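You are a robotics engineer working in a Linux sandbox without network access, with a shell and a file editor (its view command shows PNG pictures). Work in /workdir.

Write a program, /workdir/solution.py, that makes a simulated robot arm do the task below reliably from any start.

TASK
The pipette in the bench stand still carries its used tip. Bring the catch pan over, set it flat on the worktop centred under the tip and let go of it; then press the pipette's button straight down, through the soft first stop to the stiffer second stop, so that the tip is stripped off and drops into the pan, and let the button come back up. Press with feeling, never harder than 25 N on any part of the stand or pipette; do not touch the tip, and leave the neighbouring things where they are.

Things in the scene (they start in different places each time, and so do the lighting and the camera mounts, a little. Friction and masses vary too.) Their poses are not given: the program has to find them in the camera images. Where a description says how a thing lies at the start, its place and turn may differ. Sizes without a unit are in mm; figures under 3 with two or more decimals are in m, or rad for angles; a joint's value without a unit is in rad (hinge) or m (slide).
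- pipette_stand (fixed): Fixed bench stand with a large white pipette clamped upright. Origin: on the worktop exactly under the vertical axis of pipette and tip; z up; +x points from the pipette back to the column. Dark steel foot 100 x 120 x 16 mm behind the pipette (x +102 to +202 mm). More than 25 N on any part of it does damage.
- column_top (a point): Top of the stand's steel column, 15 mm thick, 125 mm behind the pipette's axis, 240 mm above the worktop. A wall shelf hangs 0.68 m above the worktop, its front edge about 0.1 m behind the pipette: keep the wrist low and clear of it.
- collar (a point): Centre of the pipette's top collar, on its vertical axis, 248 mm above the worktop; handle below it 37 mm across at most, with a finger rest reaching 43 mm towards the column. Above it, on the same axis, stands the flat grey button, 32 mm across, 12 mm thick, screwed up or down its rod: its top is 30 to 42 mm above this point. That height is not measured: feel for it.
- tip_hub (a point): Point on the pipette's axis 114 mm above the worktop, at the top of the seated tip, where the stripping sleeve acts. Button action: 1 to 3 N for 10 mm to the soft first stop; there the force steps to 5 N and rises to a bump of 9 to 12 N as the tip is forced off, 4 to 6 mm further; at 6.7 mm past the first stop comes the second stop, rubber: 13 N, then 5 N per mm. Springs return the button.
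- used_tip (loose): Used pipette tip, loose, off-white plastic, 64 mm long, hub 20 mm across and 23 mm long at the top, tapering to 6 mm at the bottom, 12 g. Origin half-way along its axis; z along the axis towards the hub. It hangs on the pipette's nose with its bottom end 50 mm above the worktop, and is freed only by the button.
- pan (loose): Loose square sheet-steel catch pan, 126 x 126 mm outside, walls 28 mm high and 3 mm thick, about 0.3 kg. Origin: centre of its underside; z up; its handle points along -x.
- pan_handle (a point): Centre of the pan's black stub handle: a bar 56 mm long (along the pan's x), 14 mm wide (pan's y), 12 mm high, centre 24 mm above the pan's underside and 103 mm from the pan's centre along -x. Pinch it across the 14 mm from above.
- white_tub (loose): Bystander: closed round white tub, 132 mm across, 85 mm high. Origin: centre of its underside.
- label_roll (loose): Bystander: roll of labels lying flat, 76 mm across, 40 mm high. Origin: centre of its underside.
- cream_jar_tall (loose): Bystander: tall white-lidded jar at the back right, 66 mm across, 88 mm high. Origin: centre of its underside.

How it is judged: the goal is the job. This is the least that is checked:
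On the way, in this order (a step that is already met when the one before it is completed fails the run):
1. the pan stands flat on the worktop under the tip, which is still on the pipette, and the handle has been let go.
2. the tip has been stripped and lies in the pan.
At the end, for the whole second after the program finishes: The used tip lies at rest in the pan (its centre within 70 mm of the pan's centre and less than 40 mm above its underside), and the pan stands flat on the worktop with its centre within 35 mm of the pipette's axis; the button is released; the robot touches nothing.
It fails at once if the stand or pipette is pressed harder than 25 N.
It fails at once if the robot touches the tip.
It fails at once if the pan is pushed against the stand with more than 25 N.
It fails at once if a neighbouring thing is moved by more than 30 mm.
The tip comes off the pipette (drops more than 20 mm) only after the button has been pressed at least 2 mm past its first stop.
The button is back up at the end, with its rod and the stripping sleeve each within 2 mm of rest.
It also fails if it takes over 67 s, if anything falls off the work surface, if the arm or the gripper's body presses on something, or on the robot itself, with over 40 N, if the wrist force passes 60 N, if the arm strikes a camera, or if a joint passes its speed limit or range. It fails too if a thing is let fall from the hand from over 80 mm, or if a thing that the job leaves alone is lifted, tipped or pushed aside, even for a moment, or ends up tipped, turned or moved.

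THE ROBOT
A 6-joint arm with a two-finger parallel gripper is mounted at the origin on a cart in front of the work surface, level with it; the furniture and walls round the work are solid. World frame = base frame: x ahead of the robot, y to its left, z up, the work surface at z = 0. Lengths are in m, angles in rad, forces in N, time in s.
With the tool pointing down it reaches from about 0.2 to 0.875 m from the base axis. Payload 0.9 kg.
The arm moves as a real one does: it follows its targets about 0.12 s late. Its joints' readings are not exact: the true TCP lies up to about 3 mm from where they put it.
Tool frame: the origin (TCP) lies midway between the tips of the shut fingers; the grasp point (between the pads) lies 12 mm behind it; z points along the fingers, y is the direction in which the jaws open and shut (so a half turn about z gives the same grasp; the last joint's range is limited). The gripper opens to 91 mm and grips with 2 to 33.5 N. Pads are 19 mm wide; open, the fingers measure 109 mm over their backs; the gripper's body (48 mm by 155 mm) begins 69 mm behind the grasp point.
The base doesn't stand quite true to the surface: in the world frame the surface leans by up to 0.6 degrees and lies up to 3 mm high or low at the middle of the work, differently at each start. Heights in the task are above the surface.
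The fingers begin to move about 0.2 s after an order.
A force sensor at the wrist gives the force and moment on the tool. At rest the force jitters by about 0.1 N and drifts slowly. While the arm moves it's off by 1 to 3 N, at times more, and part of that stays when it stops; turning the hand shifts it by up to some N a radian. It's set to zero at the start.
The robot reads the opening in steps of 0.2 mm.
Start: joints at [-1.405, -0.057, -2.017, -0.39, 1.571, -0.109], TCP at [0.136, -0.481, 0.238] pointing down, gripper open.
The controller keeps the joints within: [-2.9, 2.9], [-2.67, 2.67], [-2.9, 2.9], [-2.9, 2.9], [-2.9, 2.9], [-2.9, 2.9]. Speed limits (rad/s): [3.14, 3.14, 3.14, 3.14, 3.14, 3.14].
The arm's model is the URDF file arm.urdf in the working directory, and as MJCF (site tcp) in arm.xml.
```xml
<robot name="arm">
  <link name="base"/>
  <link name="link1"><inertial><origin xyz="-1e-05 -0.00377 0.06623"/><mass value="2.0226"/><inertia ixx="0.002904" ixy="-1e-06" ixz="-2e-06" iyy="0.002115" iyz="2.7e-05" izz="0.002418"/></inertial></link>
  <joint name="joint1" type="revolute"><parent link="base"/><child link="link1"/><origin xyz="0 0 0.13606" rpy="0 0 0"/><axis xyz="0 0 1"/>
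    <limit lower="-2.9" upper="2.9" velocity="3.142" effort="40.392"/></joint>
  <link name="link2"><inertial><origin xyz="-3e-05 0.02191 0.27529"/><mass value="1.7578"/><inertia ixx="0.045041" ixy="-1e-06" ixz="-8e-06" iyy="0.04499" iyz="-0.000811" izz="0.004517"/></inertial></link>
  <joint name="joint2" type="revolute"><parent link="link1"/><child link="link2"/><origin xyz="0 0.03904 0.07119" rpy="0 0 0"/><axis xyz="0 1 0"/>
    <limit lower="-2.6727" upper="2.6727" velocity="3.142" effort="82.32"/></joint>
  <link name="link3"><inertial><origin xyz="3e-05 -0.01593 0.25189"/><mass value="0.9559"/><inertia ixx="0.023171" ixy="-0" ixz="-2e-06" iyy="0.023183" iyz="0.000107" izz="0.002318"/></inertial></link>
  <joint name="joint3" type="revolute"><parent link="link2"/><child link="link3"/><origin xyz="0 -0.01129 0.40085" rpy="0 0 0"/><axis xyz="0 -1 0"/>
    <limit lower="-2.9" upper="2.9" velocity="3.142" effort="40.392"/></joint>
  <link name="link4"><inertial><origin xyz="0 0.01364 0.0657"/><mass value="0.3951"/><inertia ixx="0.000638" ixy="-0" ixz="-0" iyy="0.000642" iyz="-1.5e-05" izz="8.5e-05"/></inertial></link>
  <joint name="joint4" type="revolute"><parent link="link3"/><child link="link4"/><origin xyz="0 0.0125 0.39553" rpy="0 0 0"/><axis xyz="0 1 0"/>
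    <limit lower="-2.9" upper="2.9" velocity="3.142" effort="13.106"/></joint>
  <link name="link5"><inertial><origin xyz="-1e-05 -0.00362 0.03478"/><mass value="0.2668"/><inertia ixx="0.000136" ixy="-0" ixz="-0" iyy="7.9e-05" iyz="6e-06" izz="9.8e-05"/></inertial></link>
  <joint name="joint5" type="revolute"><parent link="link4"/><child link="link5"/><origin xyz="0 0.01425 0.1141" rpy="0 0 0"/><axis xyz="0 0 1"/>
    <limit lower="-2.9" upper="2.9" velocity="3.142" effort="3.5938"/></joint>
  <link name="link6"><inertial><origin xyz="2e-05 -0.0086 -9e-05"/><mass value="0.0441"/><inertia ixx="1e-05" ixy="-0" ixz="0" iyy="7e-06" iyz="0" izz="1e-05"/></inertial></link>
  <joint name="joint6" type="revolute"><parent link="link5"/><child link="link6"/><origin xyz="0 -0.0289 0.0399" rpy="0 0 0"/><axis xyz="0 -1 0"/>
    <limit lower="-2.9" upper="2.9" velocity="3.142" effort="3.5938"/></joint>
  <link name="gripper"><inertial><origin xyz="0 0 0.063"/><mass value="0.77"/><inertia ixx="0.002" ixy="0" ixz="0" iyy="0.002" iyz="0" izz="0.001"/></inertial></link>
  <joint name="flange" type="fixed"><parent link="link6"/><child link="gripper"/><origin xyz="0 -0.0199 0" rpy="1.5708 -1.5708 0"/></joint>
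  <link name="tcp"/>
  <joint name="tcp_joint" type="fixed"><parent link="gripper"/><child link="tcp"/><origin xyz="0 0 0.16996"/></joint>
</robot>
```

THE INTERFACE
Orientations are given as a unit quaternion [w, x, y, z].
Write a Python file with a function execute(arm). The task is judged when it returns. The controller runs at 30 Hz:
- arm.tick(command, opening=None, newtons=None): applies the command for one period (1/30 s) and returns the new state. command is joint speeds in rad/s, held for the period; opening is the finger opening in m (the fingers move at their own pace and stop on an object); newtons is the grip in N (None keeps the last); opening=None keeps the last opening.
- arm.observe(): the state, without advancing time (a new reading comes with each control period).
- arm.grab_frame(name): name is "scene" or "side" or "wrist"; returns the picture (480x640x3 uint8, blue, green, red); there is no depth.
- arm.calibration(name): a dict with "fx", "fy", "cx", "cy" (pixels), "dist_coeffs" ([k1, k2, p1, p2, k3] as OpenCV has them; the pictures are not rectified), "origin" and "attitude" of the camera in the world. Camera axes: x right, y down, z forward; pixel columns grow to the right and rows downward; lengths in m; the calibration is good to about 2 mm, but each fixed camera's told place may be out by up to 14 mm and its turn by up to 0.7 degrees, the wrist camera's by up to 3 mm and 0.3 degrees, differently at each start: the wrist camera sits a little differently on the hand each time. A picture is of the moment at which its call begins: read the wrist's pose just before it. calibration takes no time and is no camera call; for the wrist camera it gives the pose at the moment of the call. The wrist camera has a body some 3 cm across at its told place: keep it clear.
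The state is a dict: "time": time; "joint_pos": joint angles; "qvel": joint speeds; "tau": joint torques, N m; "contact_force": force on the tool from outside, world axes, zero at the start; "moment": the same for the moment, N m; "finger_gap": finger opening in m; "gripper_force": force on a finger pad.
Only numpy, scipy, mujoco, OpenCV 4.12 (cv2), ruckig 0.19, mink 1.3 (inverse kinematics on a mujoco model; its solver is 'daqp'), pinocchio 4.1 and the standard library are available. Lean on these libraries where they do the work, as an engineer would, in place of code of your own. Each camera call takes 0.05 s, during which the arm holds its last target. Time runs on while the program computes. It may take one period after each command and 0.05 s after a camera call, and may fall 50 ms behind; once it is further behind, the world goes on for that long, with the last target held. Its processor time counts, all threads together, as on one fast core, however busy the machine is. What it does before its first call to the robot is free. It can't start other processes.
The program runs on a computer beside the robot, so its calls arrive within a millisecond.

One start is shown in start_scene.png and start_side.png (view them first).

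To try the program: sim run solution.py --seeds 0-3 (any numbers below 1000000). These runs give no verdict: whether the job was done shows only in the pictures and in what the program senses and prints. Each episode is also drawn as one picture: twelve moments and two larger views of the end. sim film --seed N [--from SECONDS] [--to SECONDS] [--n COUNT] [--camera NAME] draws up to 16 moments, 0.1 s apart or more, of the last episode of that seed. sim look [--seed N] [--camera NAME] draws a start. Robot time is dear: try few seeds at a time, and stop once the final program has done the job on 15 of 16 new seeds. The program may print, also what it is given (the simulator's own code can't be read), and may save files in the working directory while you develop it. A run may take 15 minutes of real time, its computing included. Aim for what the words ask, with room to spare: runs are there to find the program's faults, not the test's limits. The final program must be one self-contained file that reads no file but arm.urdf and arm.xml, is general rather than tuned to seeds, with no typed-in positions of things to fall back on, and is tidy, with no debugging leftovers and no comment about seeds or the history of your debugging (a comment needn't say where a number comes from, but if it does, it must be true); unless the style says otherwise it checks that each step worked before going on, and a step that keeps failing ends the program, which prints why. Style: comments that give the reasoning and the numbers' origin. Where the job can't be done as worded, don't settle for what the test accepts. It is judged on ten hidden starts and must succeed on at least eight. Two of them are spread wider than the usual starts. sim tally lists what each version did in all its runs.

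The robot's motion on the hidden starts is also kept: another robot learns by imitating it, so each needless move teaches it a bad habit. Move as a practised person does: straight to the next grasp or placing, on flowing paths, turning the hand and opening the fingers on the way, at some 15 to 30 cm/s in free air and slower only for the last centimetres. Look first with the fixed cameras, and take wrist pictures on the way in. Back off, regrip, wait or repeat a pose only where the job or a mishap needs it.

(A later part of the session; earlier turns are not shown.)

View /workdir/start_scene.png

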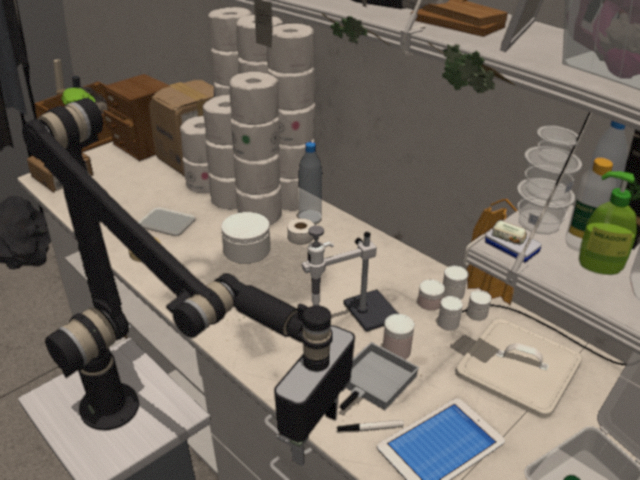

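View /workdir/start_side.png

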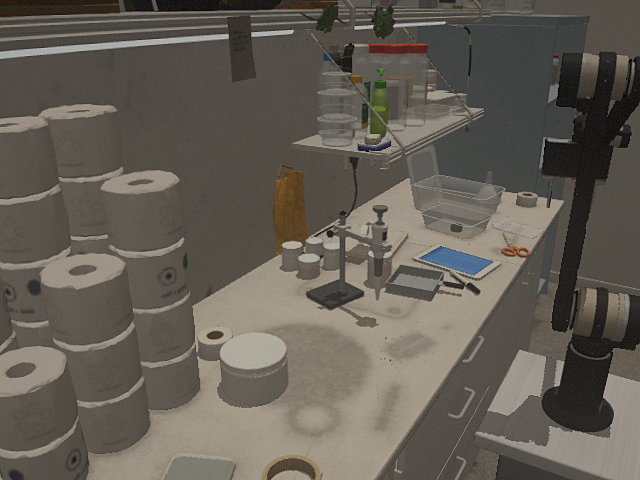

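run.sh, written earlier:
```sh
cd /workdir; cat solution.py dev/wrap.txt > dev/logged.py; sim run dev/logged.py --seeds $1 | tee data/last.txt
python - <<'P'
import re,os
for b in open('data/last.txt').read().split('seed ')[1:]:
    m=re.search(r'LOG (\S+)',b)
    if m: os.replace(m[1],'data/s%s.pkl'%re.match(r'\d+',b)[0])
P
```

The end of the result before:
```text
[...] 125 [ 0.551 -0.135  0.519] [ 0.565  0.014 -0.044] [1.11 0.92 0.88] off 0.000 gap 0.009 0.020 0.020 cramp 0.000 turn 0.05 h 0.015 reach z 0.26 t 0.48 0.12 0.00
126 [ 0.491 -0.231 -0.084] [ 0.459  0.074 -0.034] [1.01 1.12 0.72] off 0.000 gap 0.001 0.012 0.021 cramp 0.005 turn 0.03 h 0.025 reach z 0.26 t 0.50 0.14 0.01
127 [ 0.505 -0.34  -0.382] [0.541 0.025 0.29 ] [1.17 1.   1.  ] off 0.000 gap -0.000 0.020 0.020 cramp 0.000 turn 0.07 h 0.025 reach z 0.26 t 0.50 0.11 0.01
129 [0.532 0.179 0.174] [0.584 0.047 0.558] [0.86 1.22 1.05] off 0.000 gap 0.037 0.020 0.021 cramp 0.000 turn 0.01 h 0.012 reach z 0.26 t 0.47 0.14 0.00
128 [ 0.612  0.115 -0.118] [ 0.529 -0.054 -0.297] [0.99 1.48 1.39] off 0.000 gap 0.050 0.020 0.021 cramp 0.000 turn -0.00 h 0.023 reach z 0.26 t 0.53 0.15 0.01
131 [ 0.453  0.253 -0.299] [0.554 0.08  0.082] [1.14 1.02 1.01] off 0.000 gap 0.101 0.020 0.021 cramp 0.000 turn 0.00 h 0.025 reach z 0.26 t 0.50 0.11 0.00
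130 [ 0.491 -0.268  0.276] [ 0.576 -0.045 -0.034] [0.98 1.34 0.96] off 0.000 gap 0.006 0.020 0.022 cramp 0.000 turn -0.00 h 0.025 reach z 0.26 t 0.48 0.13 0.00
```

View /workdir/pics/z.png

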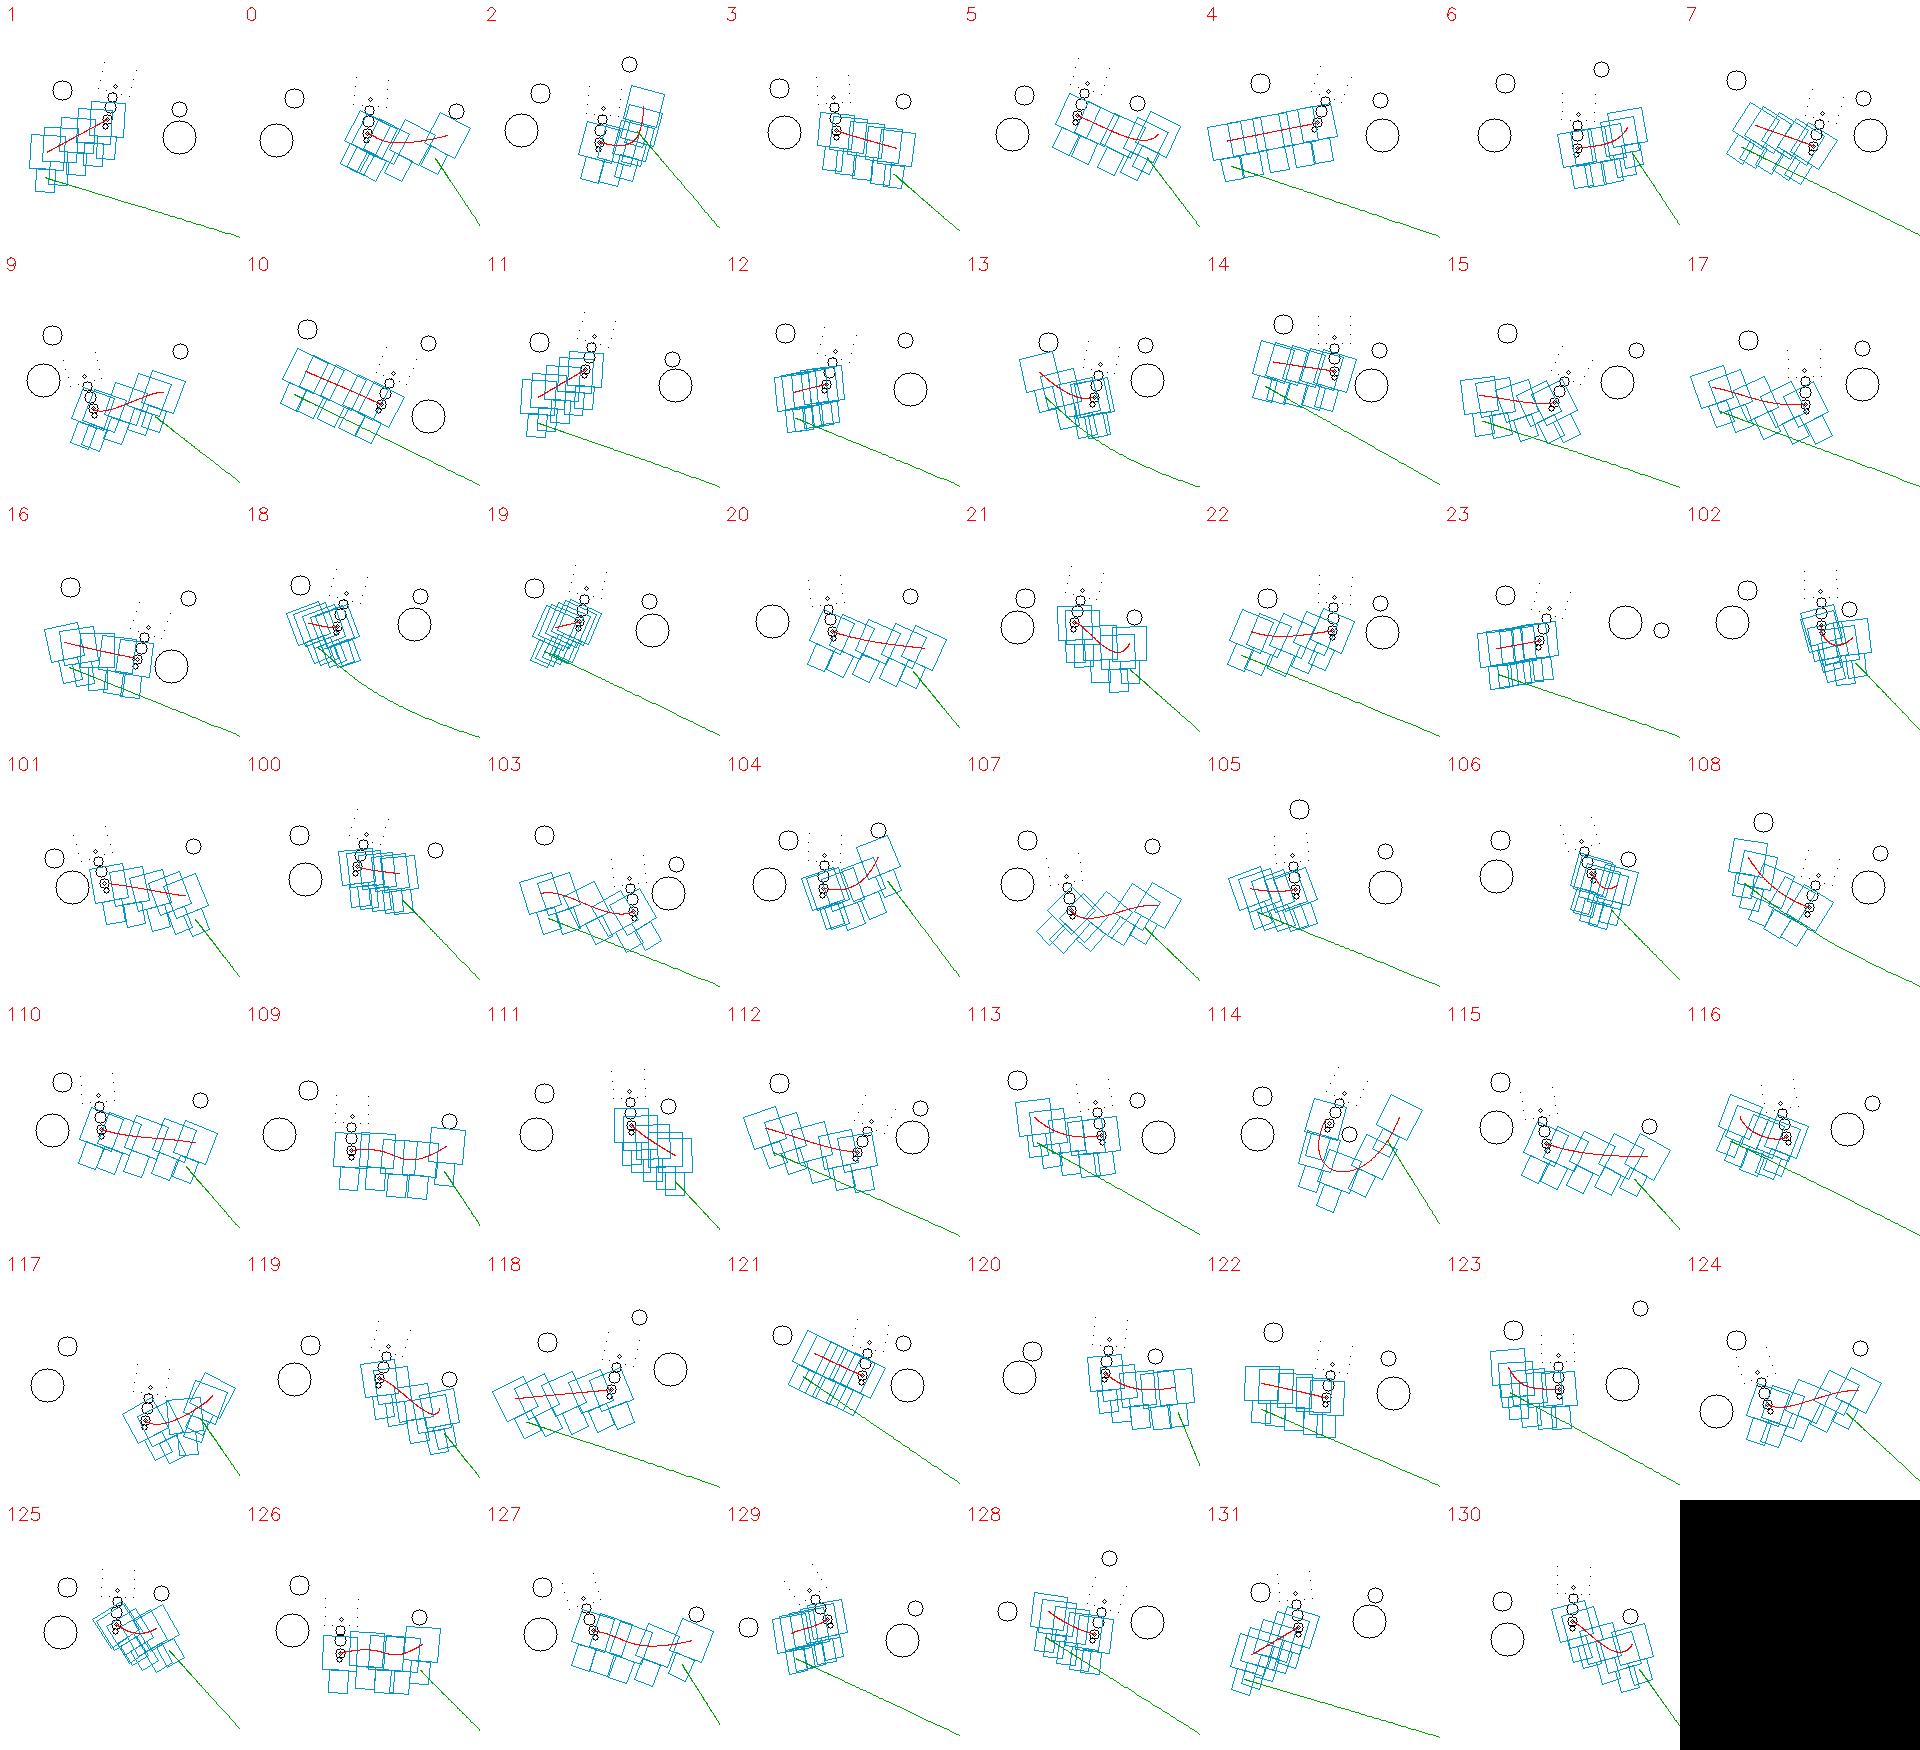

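```bash
cd /workdir; python - <<'E'
s=open('solution.py').read()
def rep(a,b):
    global s
    assert s.count(a)==1,(a,s.count(a)); s=s.replace(a,b)
rep("            self.dbg = getattr(self, 'dbg', []) + [joint.max()]\n","")
rep("if joint.max() > 2 * CLUTTER:","if joint.max() > .45:  # what a half-hidden thing still scores in two views")
rep("control points, the turn and the height.","control points, the turn, a swivel that is undone again on the way, and the height.")
rep("turn, height = shapes[:, 4:5], shapes[:, 5:6]","turn, swivel, height = shapes.T[4:, :, None]")
rep("    return np.dstack([xy, z, start[2] + smoothstep(s.T / .9) * turn])","    turned = smoothstep(s.T / .9)\n    return np.dstack([xy, z, start[2] + turned * turn + 4 * turned * (1 - turned) * swivel])")
rep("+ .05 * np.abs(shapes[:, 4]) +","+ .05 * np.abs(shapes[:, 4]) + .15 * np.abs(shapes[:, 5])\n                +")
rep("+ 3. * cramp(paths).max(1)","+ 3. * cramped")
rep("        off_radial =","        cramped = cramp(paths).max(1)\n        off_radial =")
rep("+ 50. * np.maximum(allowed - gaps, 0).max(1))","+ 50. * np.maximum(allowed - gaps, 0).max(1) + 50. * np.maximum(cramped - MOST_CRAMP, 0))")
rep("[(-1.4, 1.4), (.025, .11)]  # detours go round the robot's side","[(-1.4, 1.4), (-1., 1.), (.025, .11)]  # detours on the robot's side")
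rep("x0=[0., 0., 0., 0., 0., .026], popsize=10, maxiter=60,","x0=[0.] * 6 + [.026], popsize=10, maxiter=100,")
rep("cramp(poses) < .04","cramp(poses) < MOST_CRAMP")
rep("return path if gaps.min() > min(gaps[0], 0.) - .002 else None","return path if gaps.min() > min(gaps[0], 0.) - .002 and cramp(path).max() < MOST_CRAMP + .01 else None")
rep("a comfortable one\n","a comfortable one\nMOST_CRAMP = .035          # see cramp(): leaves the elbow about 0.1 rad short of its limit\n")
rep('''seen = scene.refine([view], "pan", pan_edges, .04, turn=.1)''','''seen = scene.refine([view], "pan", pan_edges, .045, turn=.35)''')
open('solution.py','w').write(s)
t=open('dev/t4.py').read().replace("np.array(sc.dbg[:3]).round(2),","");open('dev/t4.py','w').write(t)
E
OPENBLAS_NUM_THREADS=1 python dev/t4.py | grep -E "^ *(16|114|117|101|107|9|2) "
cat > dev/sum.py <<'E'
import sys;sys.path.insert(0,'.')
from solution import *
import pickle
np.set_printoptions(precision=1,suppress=True,linewidth=200)
m=mujoco.MjModel.from_xml_path('arm.xml');rows=[]
for sd in sys.argv[1:]:
    L=pickle.load(open(f'data/s{sd}.pkl','rb'));T=L['ticks']
    if not T:continue
    class A:
        def observe(s):return L['frames'][0][3]
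    r=Robot(m,A());t=np.array([s['time'] for *_,s in T]);F=np.array([s['contact_force'] for *_,s in T]);Q=np.array([s['joint_pos'] for *_,s in T])
    P=np.array([r.tcp(q)[0] for q in Q]);gap=np.array([s['finger_gap'] for *_,s in T]);held=np.array([s['gripper_force']>25 for *_,s in T])&(gap>.005)
    k=F[:,2].argmax();h=np.flatnonzero(held)
    stalls=[f'{t[i]:.1f}:{d:.2f}' for i,d in enumerate(np.diff(t)) if d>.09 and np.linalg.norm(P[i]-P[i-1])>.002]
    print(sd,f'T {t[-1]:.1f} press',F[k],f'z {P[k,2]*1e3:.1f} q3 {np.abs(Q[:,2]).max():.2f}',*( [f'grasp z {P[h[0],2]*1e3:.1f} down z {P[h[-1],2]*1e3:.1f} gap {gap[h].min()*1e3:.1f}-{gap[h].max()*1e3:.1f} Fheld xy {np.linalg.norm(F[h,:2],axis=1).max():.1f} z {F[h,2].min():.1f}..{F[h,2].max():.1f}'] if len(h) else []),'stalls',stalls)
    W=[f[2] for f in L['frames'] if f[0]=='wrist'];fx=L['frames'][-2:];ims=[cv2.resize(w,(320,240),interpolation=cv2.INTER_AREA) for w in (W[0],W[-1])]
    for f in fx:
        v=View(*f[:3]);u=v.pixels(np.array([[*P[-1,:2],.06]]),v.origin,v.axes)[0].astype(int);ims.append(cv2.resize(f[2][u[1]-60:u[1]+60,u[0]-80:u[0]+80],(320,240),interpolation=cv2.INTER_CUBIC))
    rows.append(cv2.putText(np.hstack(ims),sd,(5,20),0,.7,(0,0,255),2))
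cv2.imwrite('pics/z.png',np.vstack(rows))
E
bash dev/run.sh 0,2,117,16 && python dev/sum.py 0 2 117 16
```

```text
  2 [ 0.631 -0.163 -0.261] [ 0.499  0.001 -0.106] off 0.000 gap 0.018 0.017 0.021 cramp 0.000 turn -0.00 h 0.025 reach z 0.26 t 0.50 0.18 0.00
  9 [ 0.5   -0.161 -0.331] [0.437 0.1   0.255] off 0.000 gap 0.066 0.019 0.020 cramp 0.000 turn 0.99 h 0.025 reach z 0.26 t 0.48 0.15 0.00
 16 [0.499 0.205 0.21 ] [ 0.434 -0.065 -0.321] off 0.012 gap 0.094 0.008 0.008 cramp 0.031 turn -0.32 h 0.025 reach z 0.26 t 0.50 0.14 0.00
101 [ 0.485 -0.244  0.393] [0.531 0.058 0.277] off 0.018 gap 0.067 0.008 0.008 cramp 0.000 turn -0.22 h 0.025 reach z 0.26 t 0.50 0.15 0.01
107 [ 0.45  -0.29  -0.545] [0.433 0.033 0.152] off 0.000 gap 0.097 0.018 0.018 cramp 0.000 turn 1.16 h 0.025 reach z 0.26 t 0.52 0.16 0.00
114 [ 0.59  -0.294 -0.476] [ 0.567 -0.037 -0.438] off 0.023 gap 0.023 0.005 0.006 cramp 0.000 turn 0.17 h 0.026 reach z 0.26 t 0.53 0.25 0.01
117 [ 0.486 -0.343 -0.49 ] [ 0.393 -0.093 -0.156] off 0.000 gap 0.049 0.013 0.018 cramp 0.000 turn 0.99 h 0.026 reach z 0.26 t 0.52 0.16 0.01
seed 0: ran (14.07 s, 0.78 s of it while the program computed)
  peaks (forces smoothed over 0.04 s; joint_speed as a share of its limit): {'wrist_N': 17.11, 'joint_speed': 0.49}
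  printed:
    Done: the tip lies in the pan, which stands 5 mm from the pipette's axis.
    LOG /workdir/data/r_621607.pkl
seed 2: ran (14.6 s, 0.8 s of it while the program computed)
  peaks (forces smoothed over 0.04 s; joint_speed as a share of its limit): {'wrist_N': 16.69, 'joint_speed': 0.59}
  printed:
    Done: the tip lies in the pan, which stands 6 mm from the pipette's axis.
    LOG /workdir/data/r_383929.pkl
seed 117: ran (12.73 s, 0.75 s of it while the program computed)
  peaks (forces smoothed over 0.04 s; joint_speed as a share of its limit): {'wrist_N': 8.26, 'joint_speed': 0.57}
  printed:
    Trouble: the wrist camera does not find the button.
    Trouble: the wrist camera does not find the button.
    Trouble: the wrist camera does not find the button.
    Stopped: the wrist camera does not find the button.
    LOG /workdir/data/r_296624.pkl
seed 16: ran (17.07 s, 0.73 s of it while the program computed)
  peaks (forces smoothed over 0.04 s; joint_speed as a share of its limit): {'wrist_N': 16.5, 'joint_speed': 0.76}
  printed:
    Done: the tip lies in the pan, which stands 12 mm from the pipette's axis (set aside on purpose, to spare a neighbour).
    LOG /workdir/data/r_276674.pkl
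seed 0 drawn, picture: /workdir/pics/film_61_0.png
seed 2 drawn, picture: /workdir/pics/film_61_2.png
seed 16 drawn, picture: /workdir/pics/film_61_16.png
seed 117 drawn, picture: /workdir/pics/film_61_117.png
4 run
0 T 12.7 press [-4.7  1.8 16.8] z 272.5 q3 2.62 grasp z 9.5 down z 10.4 gap 13.6-13.8 Fheld xy 2.7 z -4.4..7.2 stalls []
2 T 13.2 press [-4.6  2.1 16.3] z 269.7 q3 2.70 grasp z 11.3 down z 11.8 gap 13.8-13.8 Fheld xy 2.3 z -4.6..8.0 stalls []
117 T 11.4 press [-2.6  0.9  8.6] z 11.2 q3 2.79 grasp z 10.9 down z 11.2 gap 13.8-14.0 Fheld xy 3.0 z -3.0..8.6 stalls []
16 T 15.7 press [-3.1  0.6 16.3] z 266.8 q3 2.83 grasp z 11.8 down z 12.2 gap 13.8-13.8 Fheld xy 2.4 z -5.1..9.7 stalls []
```

View /workdir/pics/z.png

View /workdir/pics/film_61_16.png

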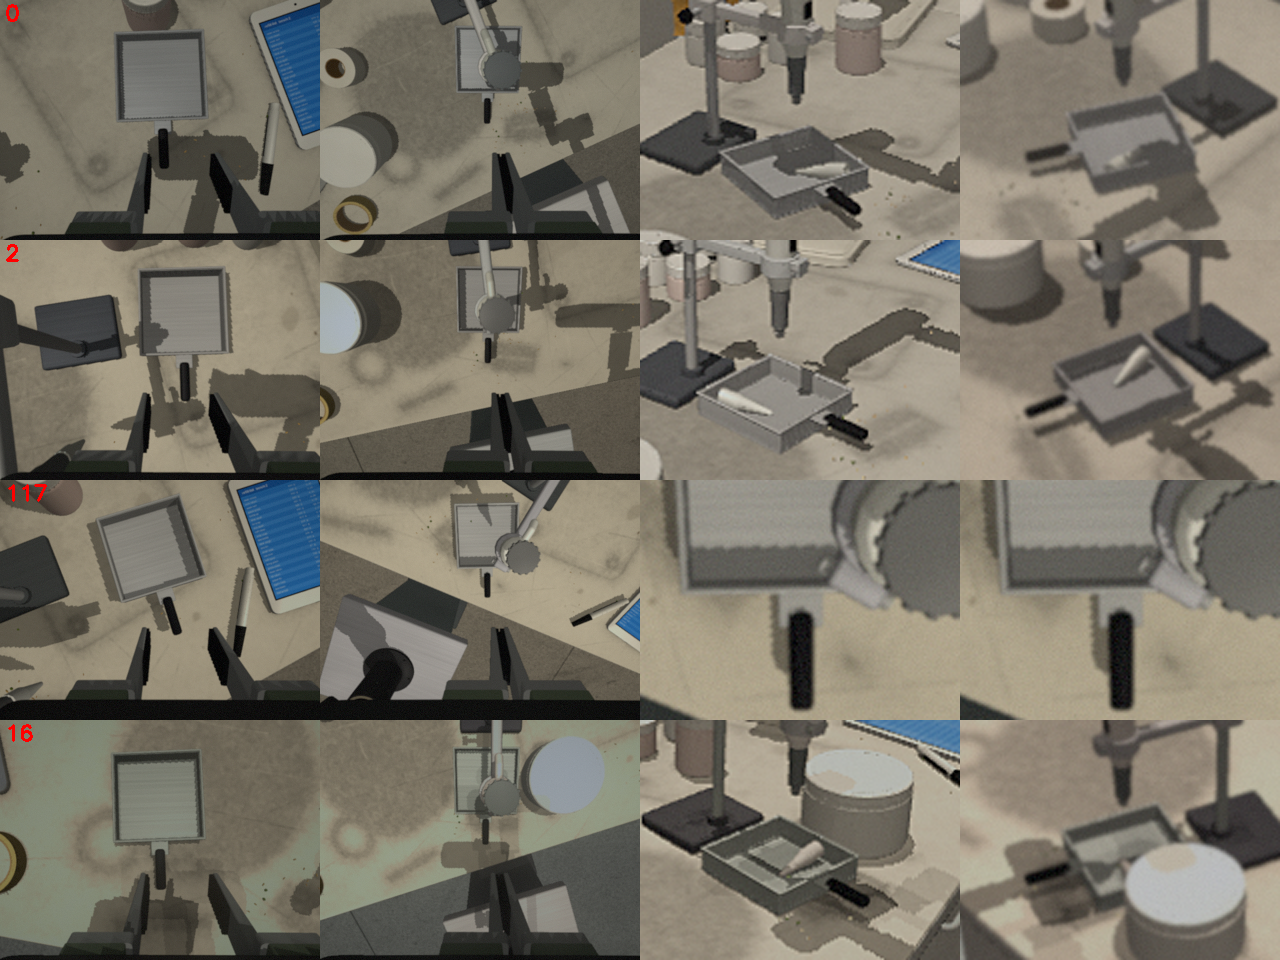

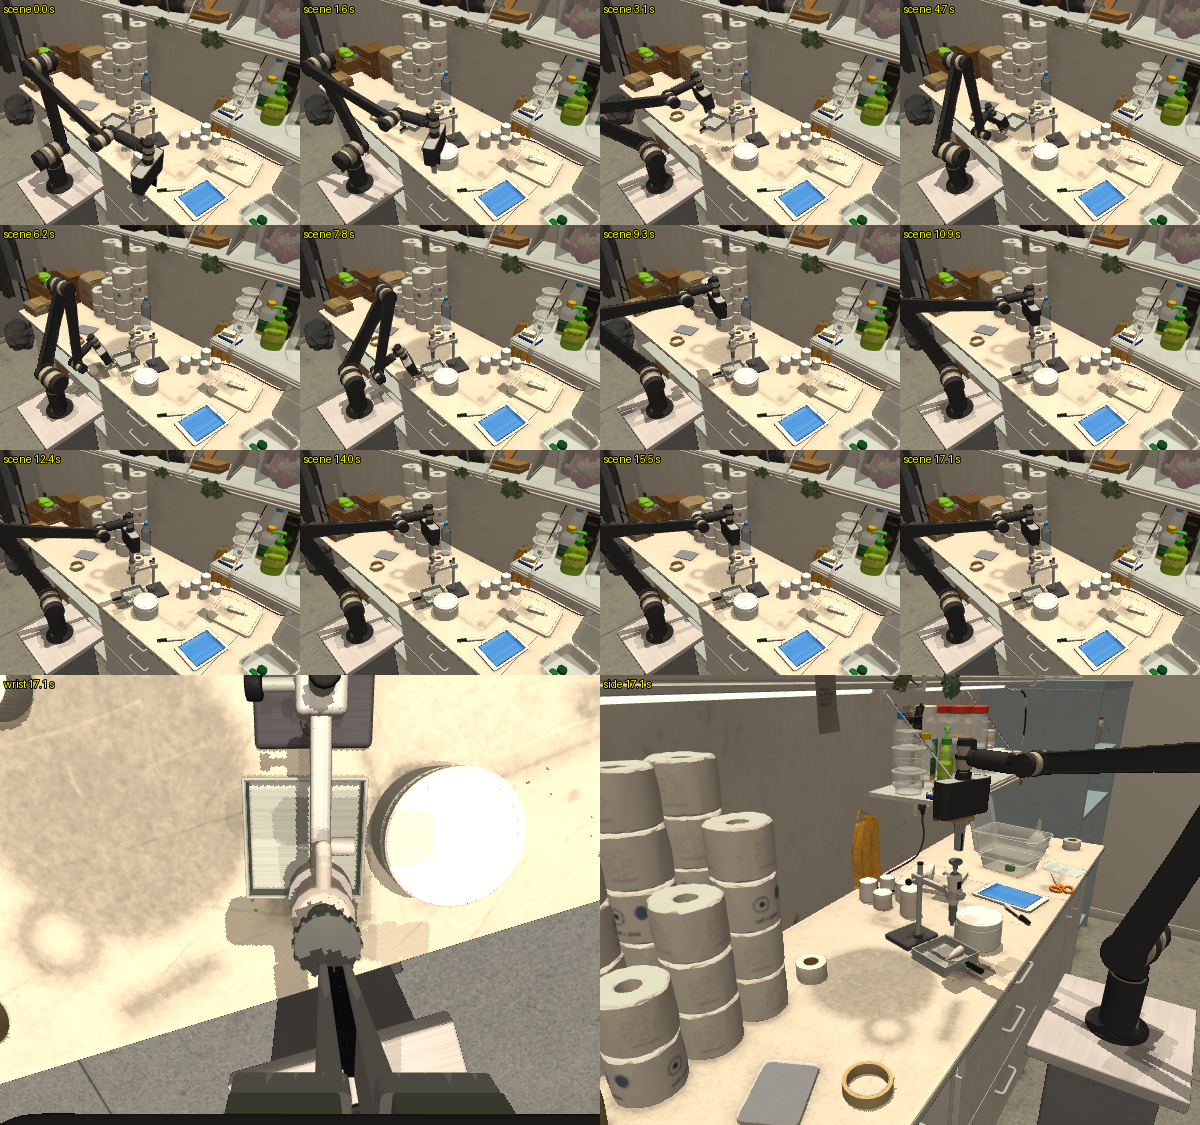

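```bash
cd /workdir; cat > dev/t7.py <<'E'
import sys;sys.path.insert(0,'.')
from solution import *
import solution,pickle,time,copy
np.set_printoptions(precision=4,suppress=True,linewidth=200)
m=mujoco.MjModel.from_xml_path('arm.xml');tiles=[]
class A:
    def __init__(s,F):s.F=F;s.i=0
    def observe(s):return s.F[s.i][3]
    def calibration(s,n):return s.F[s.i][1]
    def grab_frame(s,n):s.i+=1;return s.F[s.i-1][2]
for sd in sys.argv[1:]:
    F=pickle.load(open(f'data/s{sd}.pkl','rb'))['frames']
    if sd=='1':F=F[:3]+[F[7]]
    r=Robot(m,A(F));j=Job(r);j.survey();sc=j.scene;p0=sc['pan'];t=time.process_time();sc.refine([r.look('wrist')],'pan',pan_edges,.045,.35);t=time.process_time()-t
    print(sd,'pan moved',sc['pan']-p0,f'{t:.3f}')
    sc0=sc
    for f in F[3:5]:
        if f[0]!='wrist':break
        j.scene=sc=copy.deepcopy(sc0);v=r.look('wrist');s0=sc['stand']
        for nm,mod in(('all',stand_top_edges),('ring',lambda e,k:ring(BUTTON_TOP,.016,0,48)),('ring15',lambda e,k:ring(BUTTON_TOP,.015,0,48))):
            p,s=sc.search_near(v,mod,s0,.016,[0],.001);print('   ',nm,(p-s0)[:2],f'{s:.2f}',end='')
        t=time.process_time();j.sight_button(v);print('  ->',j.button_seen,sc['stand']-s0,sc['button'],f'{time.process_time()-t:.3f}')
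        u=sc.project(v,'stand',np.array([[0,0,BUTTON_TOP]]),sc.x)[0].astype(int);o=np.array([u[0]-80,max(0,u[1]-160)])
        im=cv2.resize(f[2][o[1]:o[1]+220,o[0]:o[0]+160],None,fx=2,fy=2,interpolation=cv2.INTER_CUBIC);im=cv2.convertScaleAbs(im,alpha=1.4)
        eye=rot_z(s0[2]).T@(v.origin-np.r_[s0[:2],0])
        for q in sc.project(v,'stand',stand_top_edges(eye,1)[:,:3],sc.x):cv2.circle(im,tuple(np.round((q-o)*2+.5).astype(int)),1,(0,255,0))
        tiles.append(cv2.putText(im,sd,(5,20),0,.7,(0,0,255),2))
tiles+=[tiles[0]*0]*(-len(tiles)%5)
cv2.imwrite('pics/z.png',np.vstack([np.hstack(tiles[i:i+5]) for i in range(0,len(tiles),5)]))
E
OPENBLAS_NUM_THREADS=1 python dev/t7.py 1 0 2 16 117
```

View /workdir/pics/z.png

```text
1 pan moved [-0.0018  0.0028 -0.002 ] 0.018
    all [-0.002  0.   ] 0.29    ring [0.002 0.   ] 0.33    ring15 [0.002 0.   ] 0.37  -> True [-0.0008  0.0001  0.0027] [-0.0017] 0.022
0 pan moved [0.003  0.002  0.0154] 0.018
    all [-0.002  0.   ] 0.33    ring [-0.004  0.   ] 0.38    ring15 [-0.002  0.   ] 0.36  -> True [-0.0024 -0.001   0.0063] [0.0005] 0.021
2 pan moved [-0.0046 -0.032  -0.0016] 0.018
    all [-0.004  0.004] 0.31    ring [-0.004  0.004] 0.34    ring15 [-0.004  0.004] 0.34  -> True [-0.004   0.003  -0.0058] [0.0011] 0.022
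16 pan moved [-0.0046 -0.0007 -0.003 ] 0.018
    all [-0.004  0.004] 0.31    ring [-0.004  0.006] 0.35    ring15 [-0.004  0.006] 0.38  -> True [-0.0029  0.0051 -0.0081] [-0.0013] 0.023
117 pan moved [0.0176 0.0052 0.1773] 0.018
    all [-0.01   0.016] 0.19    ring [-0.01   0.014] 0.27    ring15 [ 0.004 -0.014] 0.25  -> False [0. 0. 0.] [-0.0002] 0.016
    all [-0.006  0.016] 0.18    ring [-0.006  0.016] 0.22    ring15 [ 0.006 -0.016] 0.22  -> False [0. 0. 0.] [-0.0002] 0.016
```

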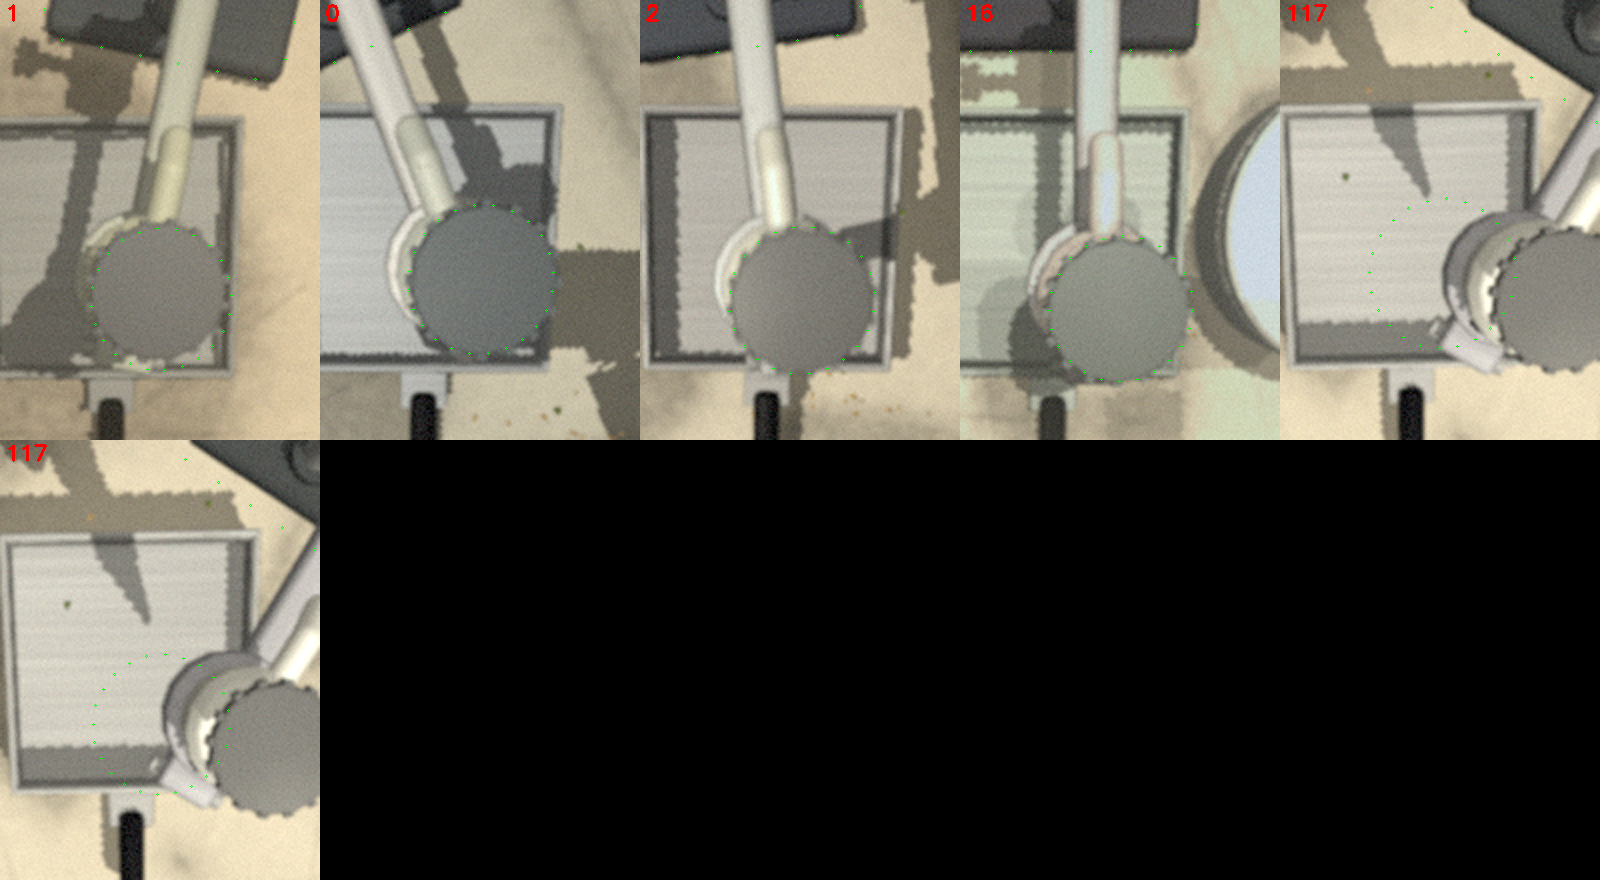

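```bash
cd /workdir; cat > dev/t8.py <<'E'
exec(open('dev/t7.py').read().split('for sd in')[0])
for sd in sys.argv[1:]:
    F=pickle.load(open(f'data/s{sd}.pkl','rb'))['frames'];print([(f[0],round(f[3]['time'],1)) for f in F])
    r=Robot(m,A(F));vs=r.look_fixed();w=r.look('wrist');sc=Scene();sc.find_stand(vs);s0=copy.deepcopy(sc);print('stand',sc['stand']);sc.find_pan(vs);print(sc['pan'],sc['stand'])
    s0.restart('pan',sc['pan']);s0.refine([w],'pan',pan_edges,.045,.35);print('wrist',s0['pan'])
    for v,f in zip(vs,F):
        print(v.name,s0.search_near(v,pan_edges,s0['pan'],.04,[0],.002),s0.search_near(v,pan_edges,s0['pan'],.04,np.arange(-.3,.3,.05),.002))
        for S in(sc,s0):
            u=S.project(v,'pan',np.zeros((1,3)),S.x)[0].astype(int);o=u-[70,50]
            im=cv2.convertScaleAbs(cv2.resize(f[2][o[1]:o[1]+100,o[0]:o[0]+140],None,fx=3,fy=3,interpolation=cv2.INTER_CUBIC),alpha=1.4);p=S['pan']
            for q in S.project(v,'pan',pan_edges(rot_z(p[2]).T@(v.origin-np.r_[p[:2],0]),1)[:,:3],S.x):cv2.circle(im,tuple(np.round((q-o)*3+1).astype(int)),1,(0,255,0))
            tiles.append(im)
cv2.imwrite('pics/z.png',np.vstack([np.hstack(tiles[i:i+4]) for i in range(0,len(tiles),4)]))
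E
python dev/t8.py 117 2 16
```

View /workdir/pics/z.png

```text
[('side', 0.0), ('scene', 0.1), ('wrist', 2.5), ('wrist', 8.1), ('wrist', 9.6), ('wrist', 10.5), ('wrist', 11.4)]
stand [ 0.3919 -0.0898 -0.1581]
[ 0.4868 -0.3428 -0.4788] [ 0.3935 -0.0941 -0.1532]
wrist [ 0.5067 -0.3334 -0.2067]
side (array([ 0.4907, -0.3094, -0.2067]), np.float32(0.42054284)) (array([ 0.4907, -0.3094, -0.2067]), np.float32(0.42054284))
scene (array([ 0.4827, -0.3454, -0.2067]), np.float32(0.29488325)) (array([ 0.4827, -0.3454, -0.2067]), np.float32(0.29488325))
[('side', 0.0), ('scene', 0.1), ('wrist', 3.1), ('wrist', 8.8), ('side', 9.4), ('scene', 9.6), ('side', 12.6), ('scene', 12.7), ('side', 12.9), ('scene', 12.9), ('side', 13.2), ('scene', 13.2)]
stand [ 0.4987  0.0019 -0.106 ]
[ 0.6311 -0.163  -0.2341] [ 0.4987  0.0015 -0.1057]
wrist [ 0.6262 -0.1958 -0.236 ]
side (array([ 0.6342, -0.1638, -0.236 ]), np.float32(0.33433613)) (array([ 0.6342, -0.1638, -0.236 ]), np.float32(0.33433613))
scene (array([ 0.6302, -0.1798, -0.236 ]), np.float32(0.25400925)) (array([ 0.6302, -0.1798, -0.286 ]), np.float32(0.27002046))
[('side', 0.0), ('scene', 0.1), ('wrist', 3.9), ('wrist', 9.3), ('side', 9.9), ('scene', 10.1), ('side', 13.6), ('scene', 13.6), ('side', 13.9), ('scene', 13.9), ('side', 14.2), ('scene', 14.2), ('side', 14.5), ('scene', 14.5), ('side', 14.8), ('scene', 14.8), ('side', 15.1), ('scene', 15.1), ('side', 15.4), ('scene', 15.4), ('side', 15.7), ('scene', 15.7)]
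stand [ 0.4351 -0.0671 -0.3207]
[0.4987 0.2054 0.2107] [ 0.4344 -0.0654 -0.3221]
wrist [0.4938 0.2046 0.2073]
side (array([0.5018, 0.2006, 0.2073]), np.float32(0.6981625)) (array([0.5018, 0.2046, 0.2573]), np.float32(0.72767407))
scene (array([0.5058, 0.2046, 0.2073]), np.float32(0.2263508)) (array([0.5098, 0.2046, 0.1573]), np.float32(0.23656458))
```

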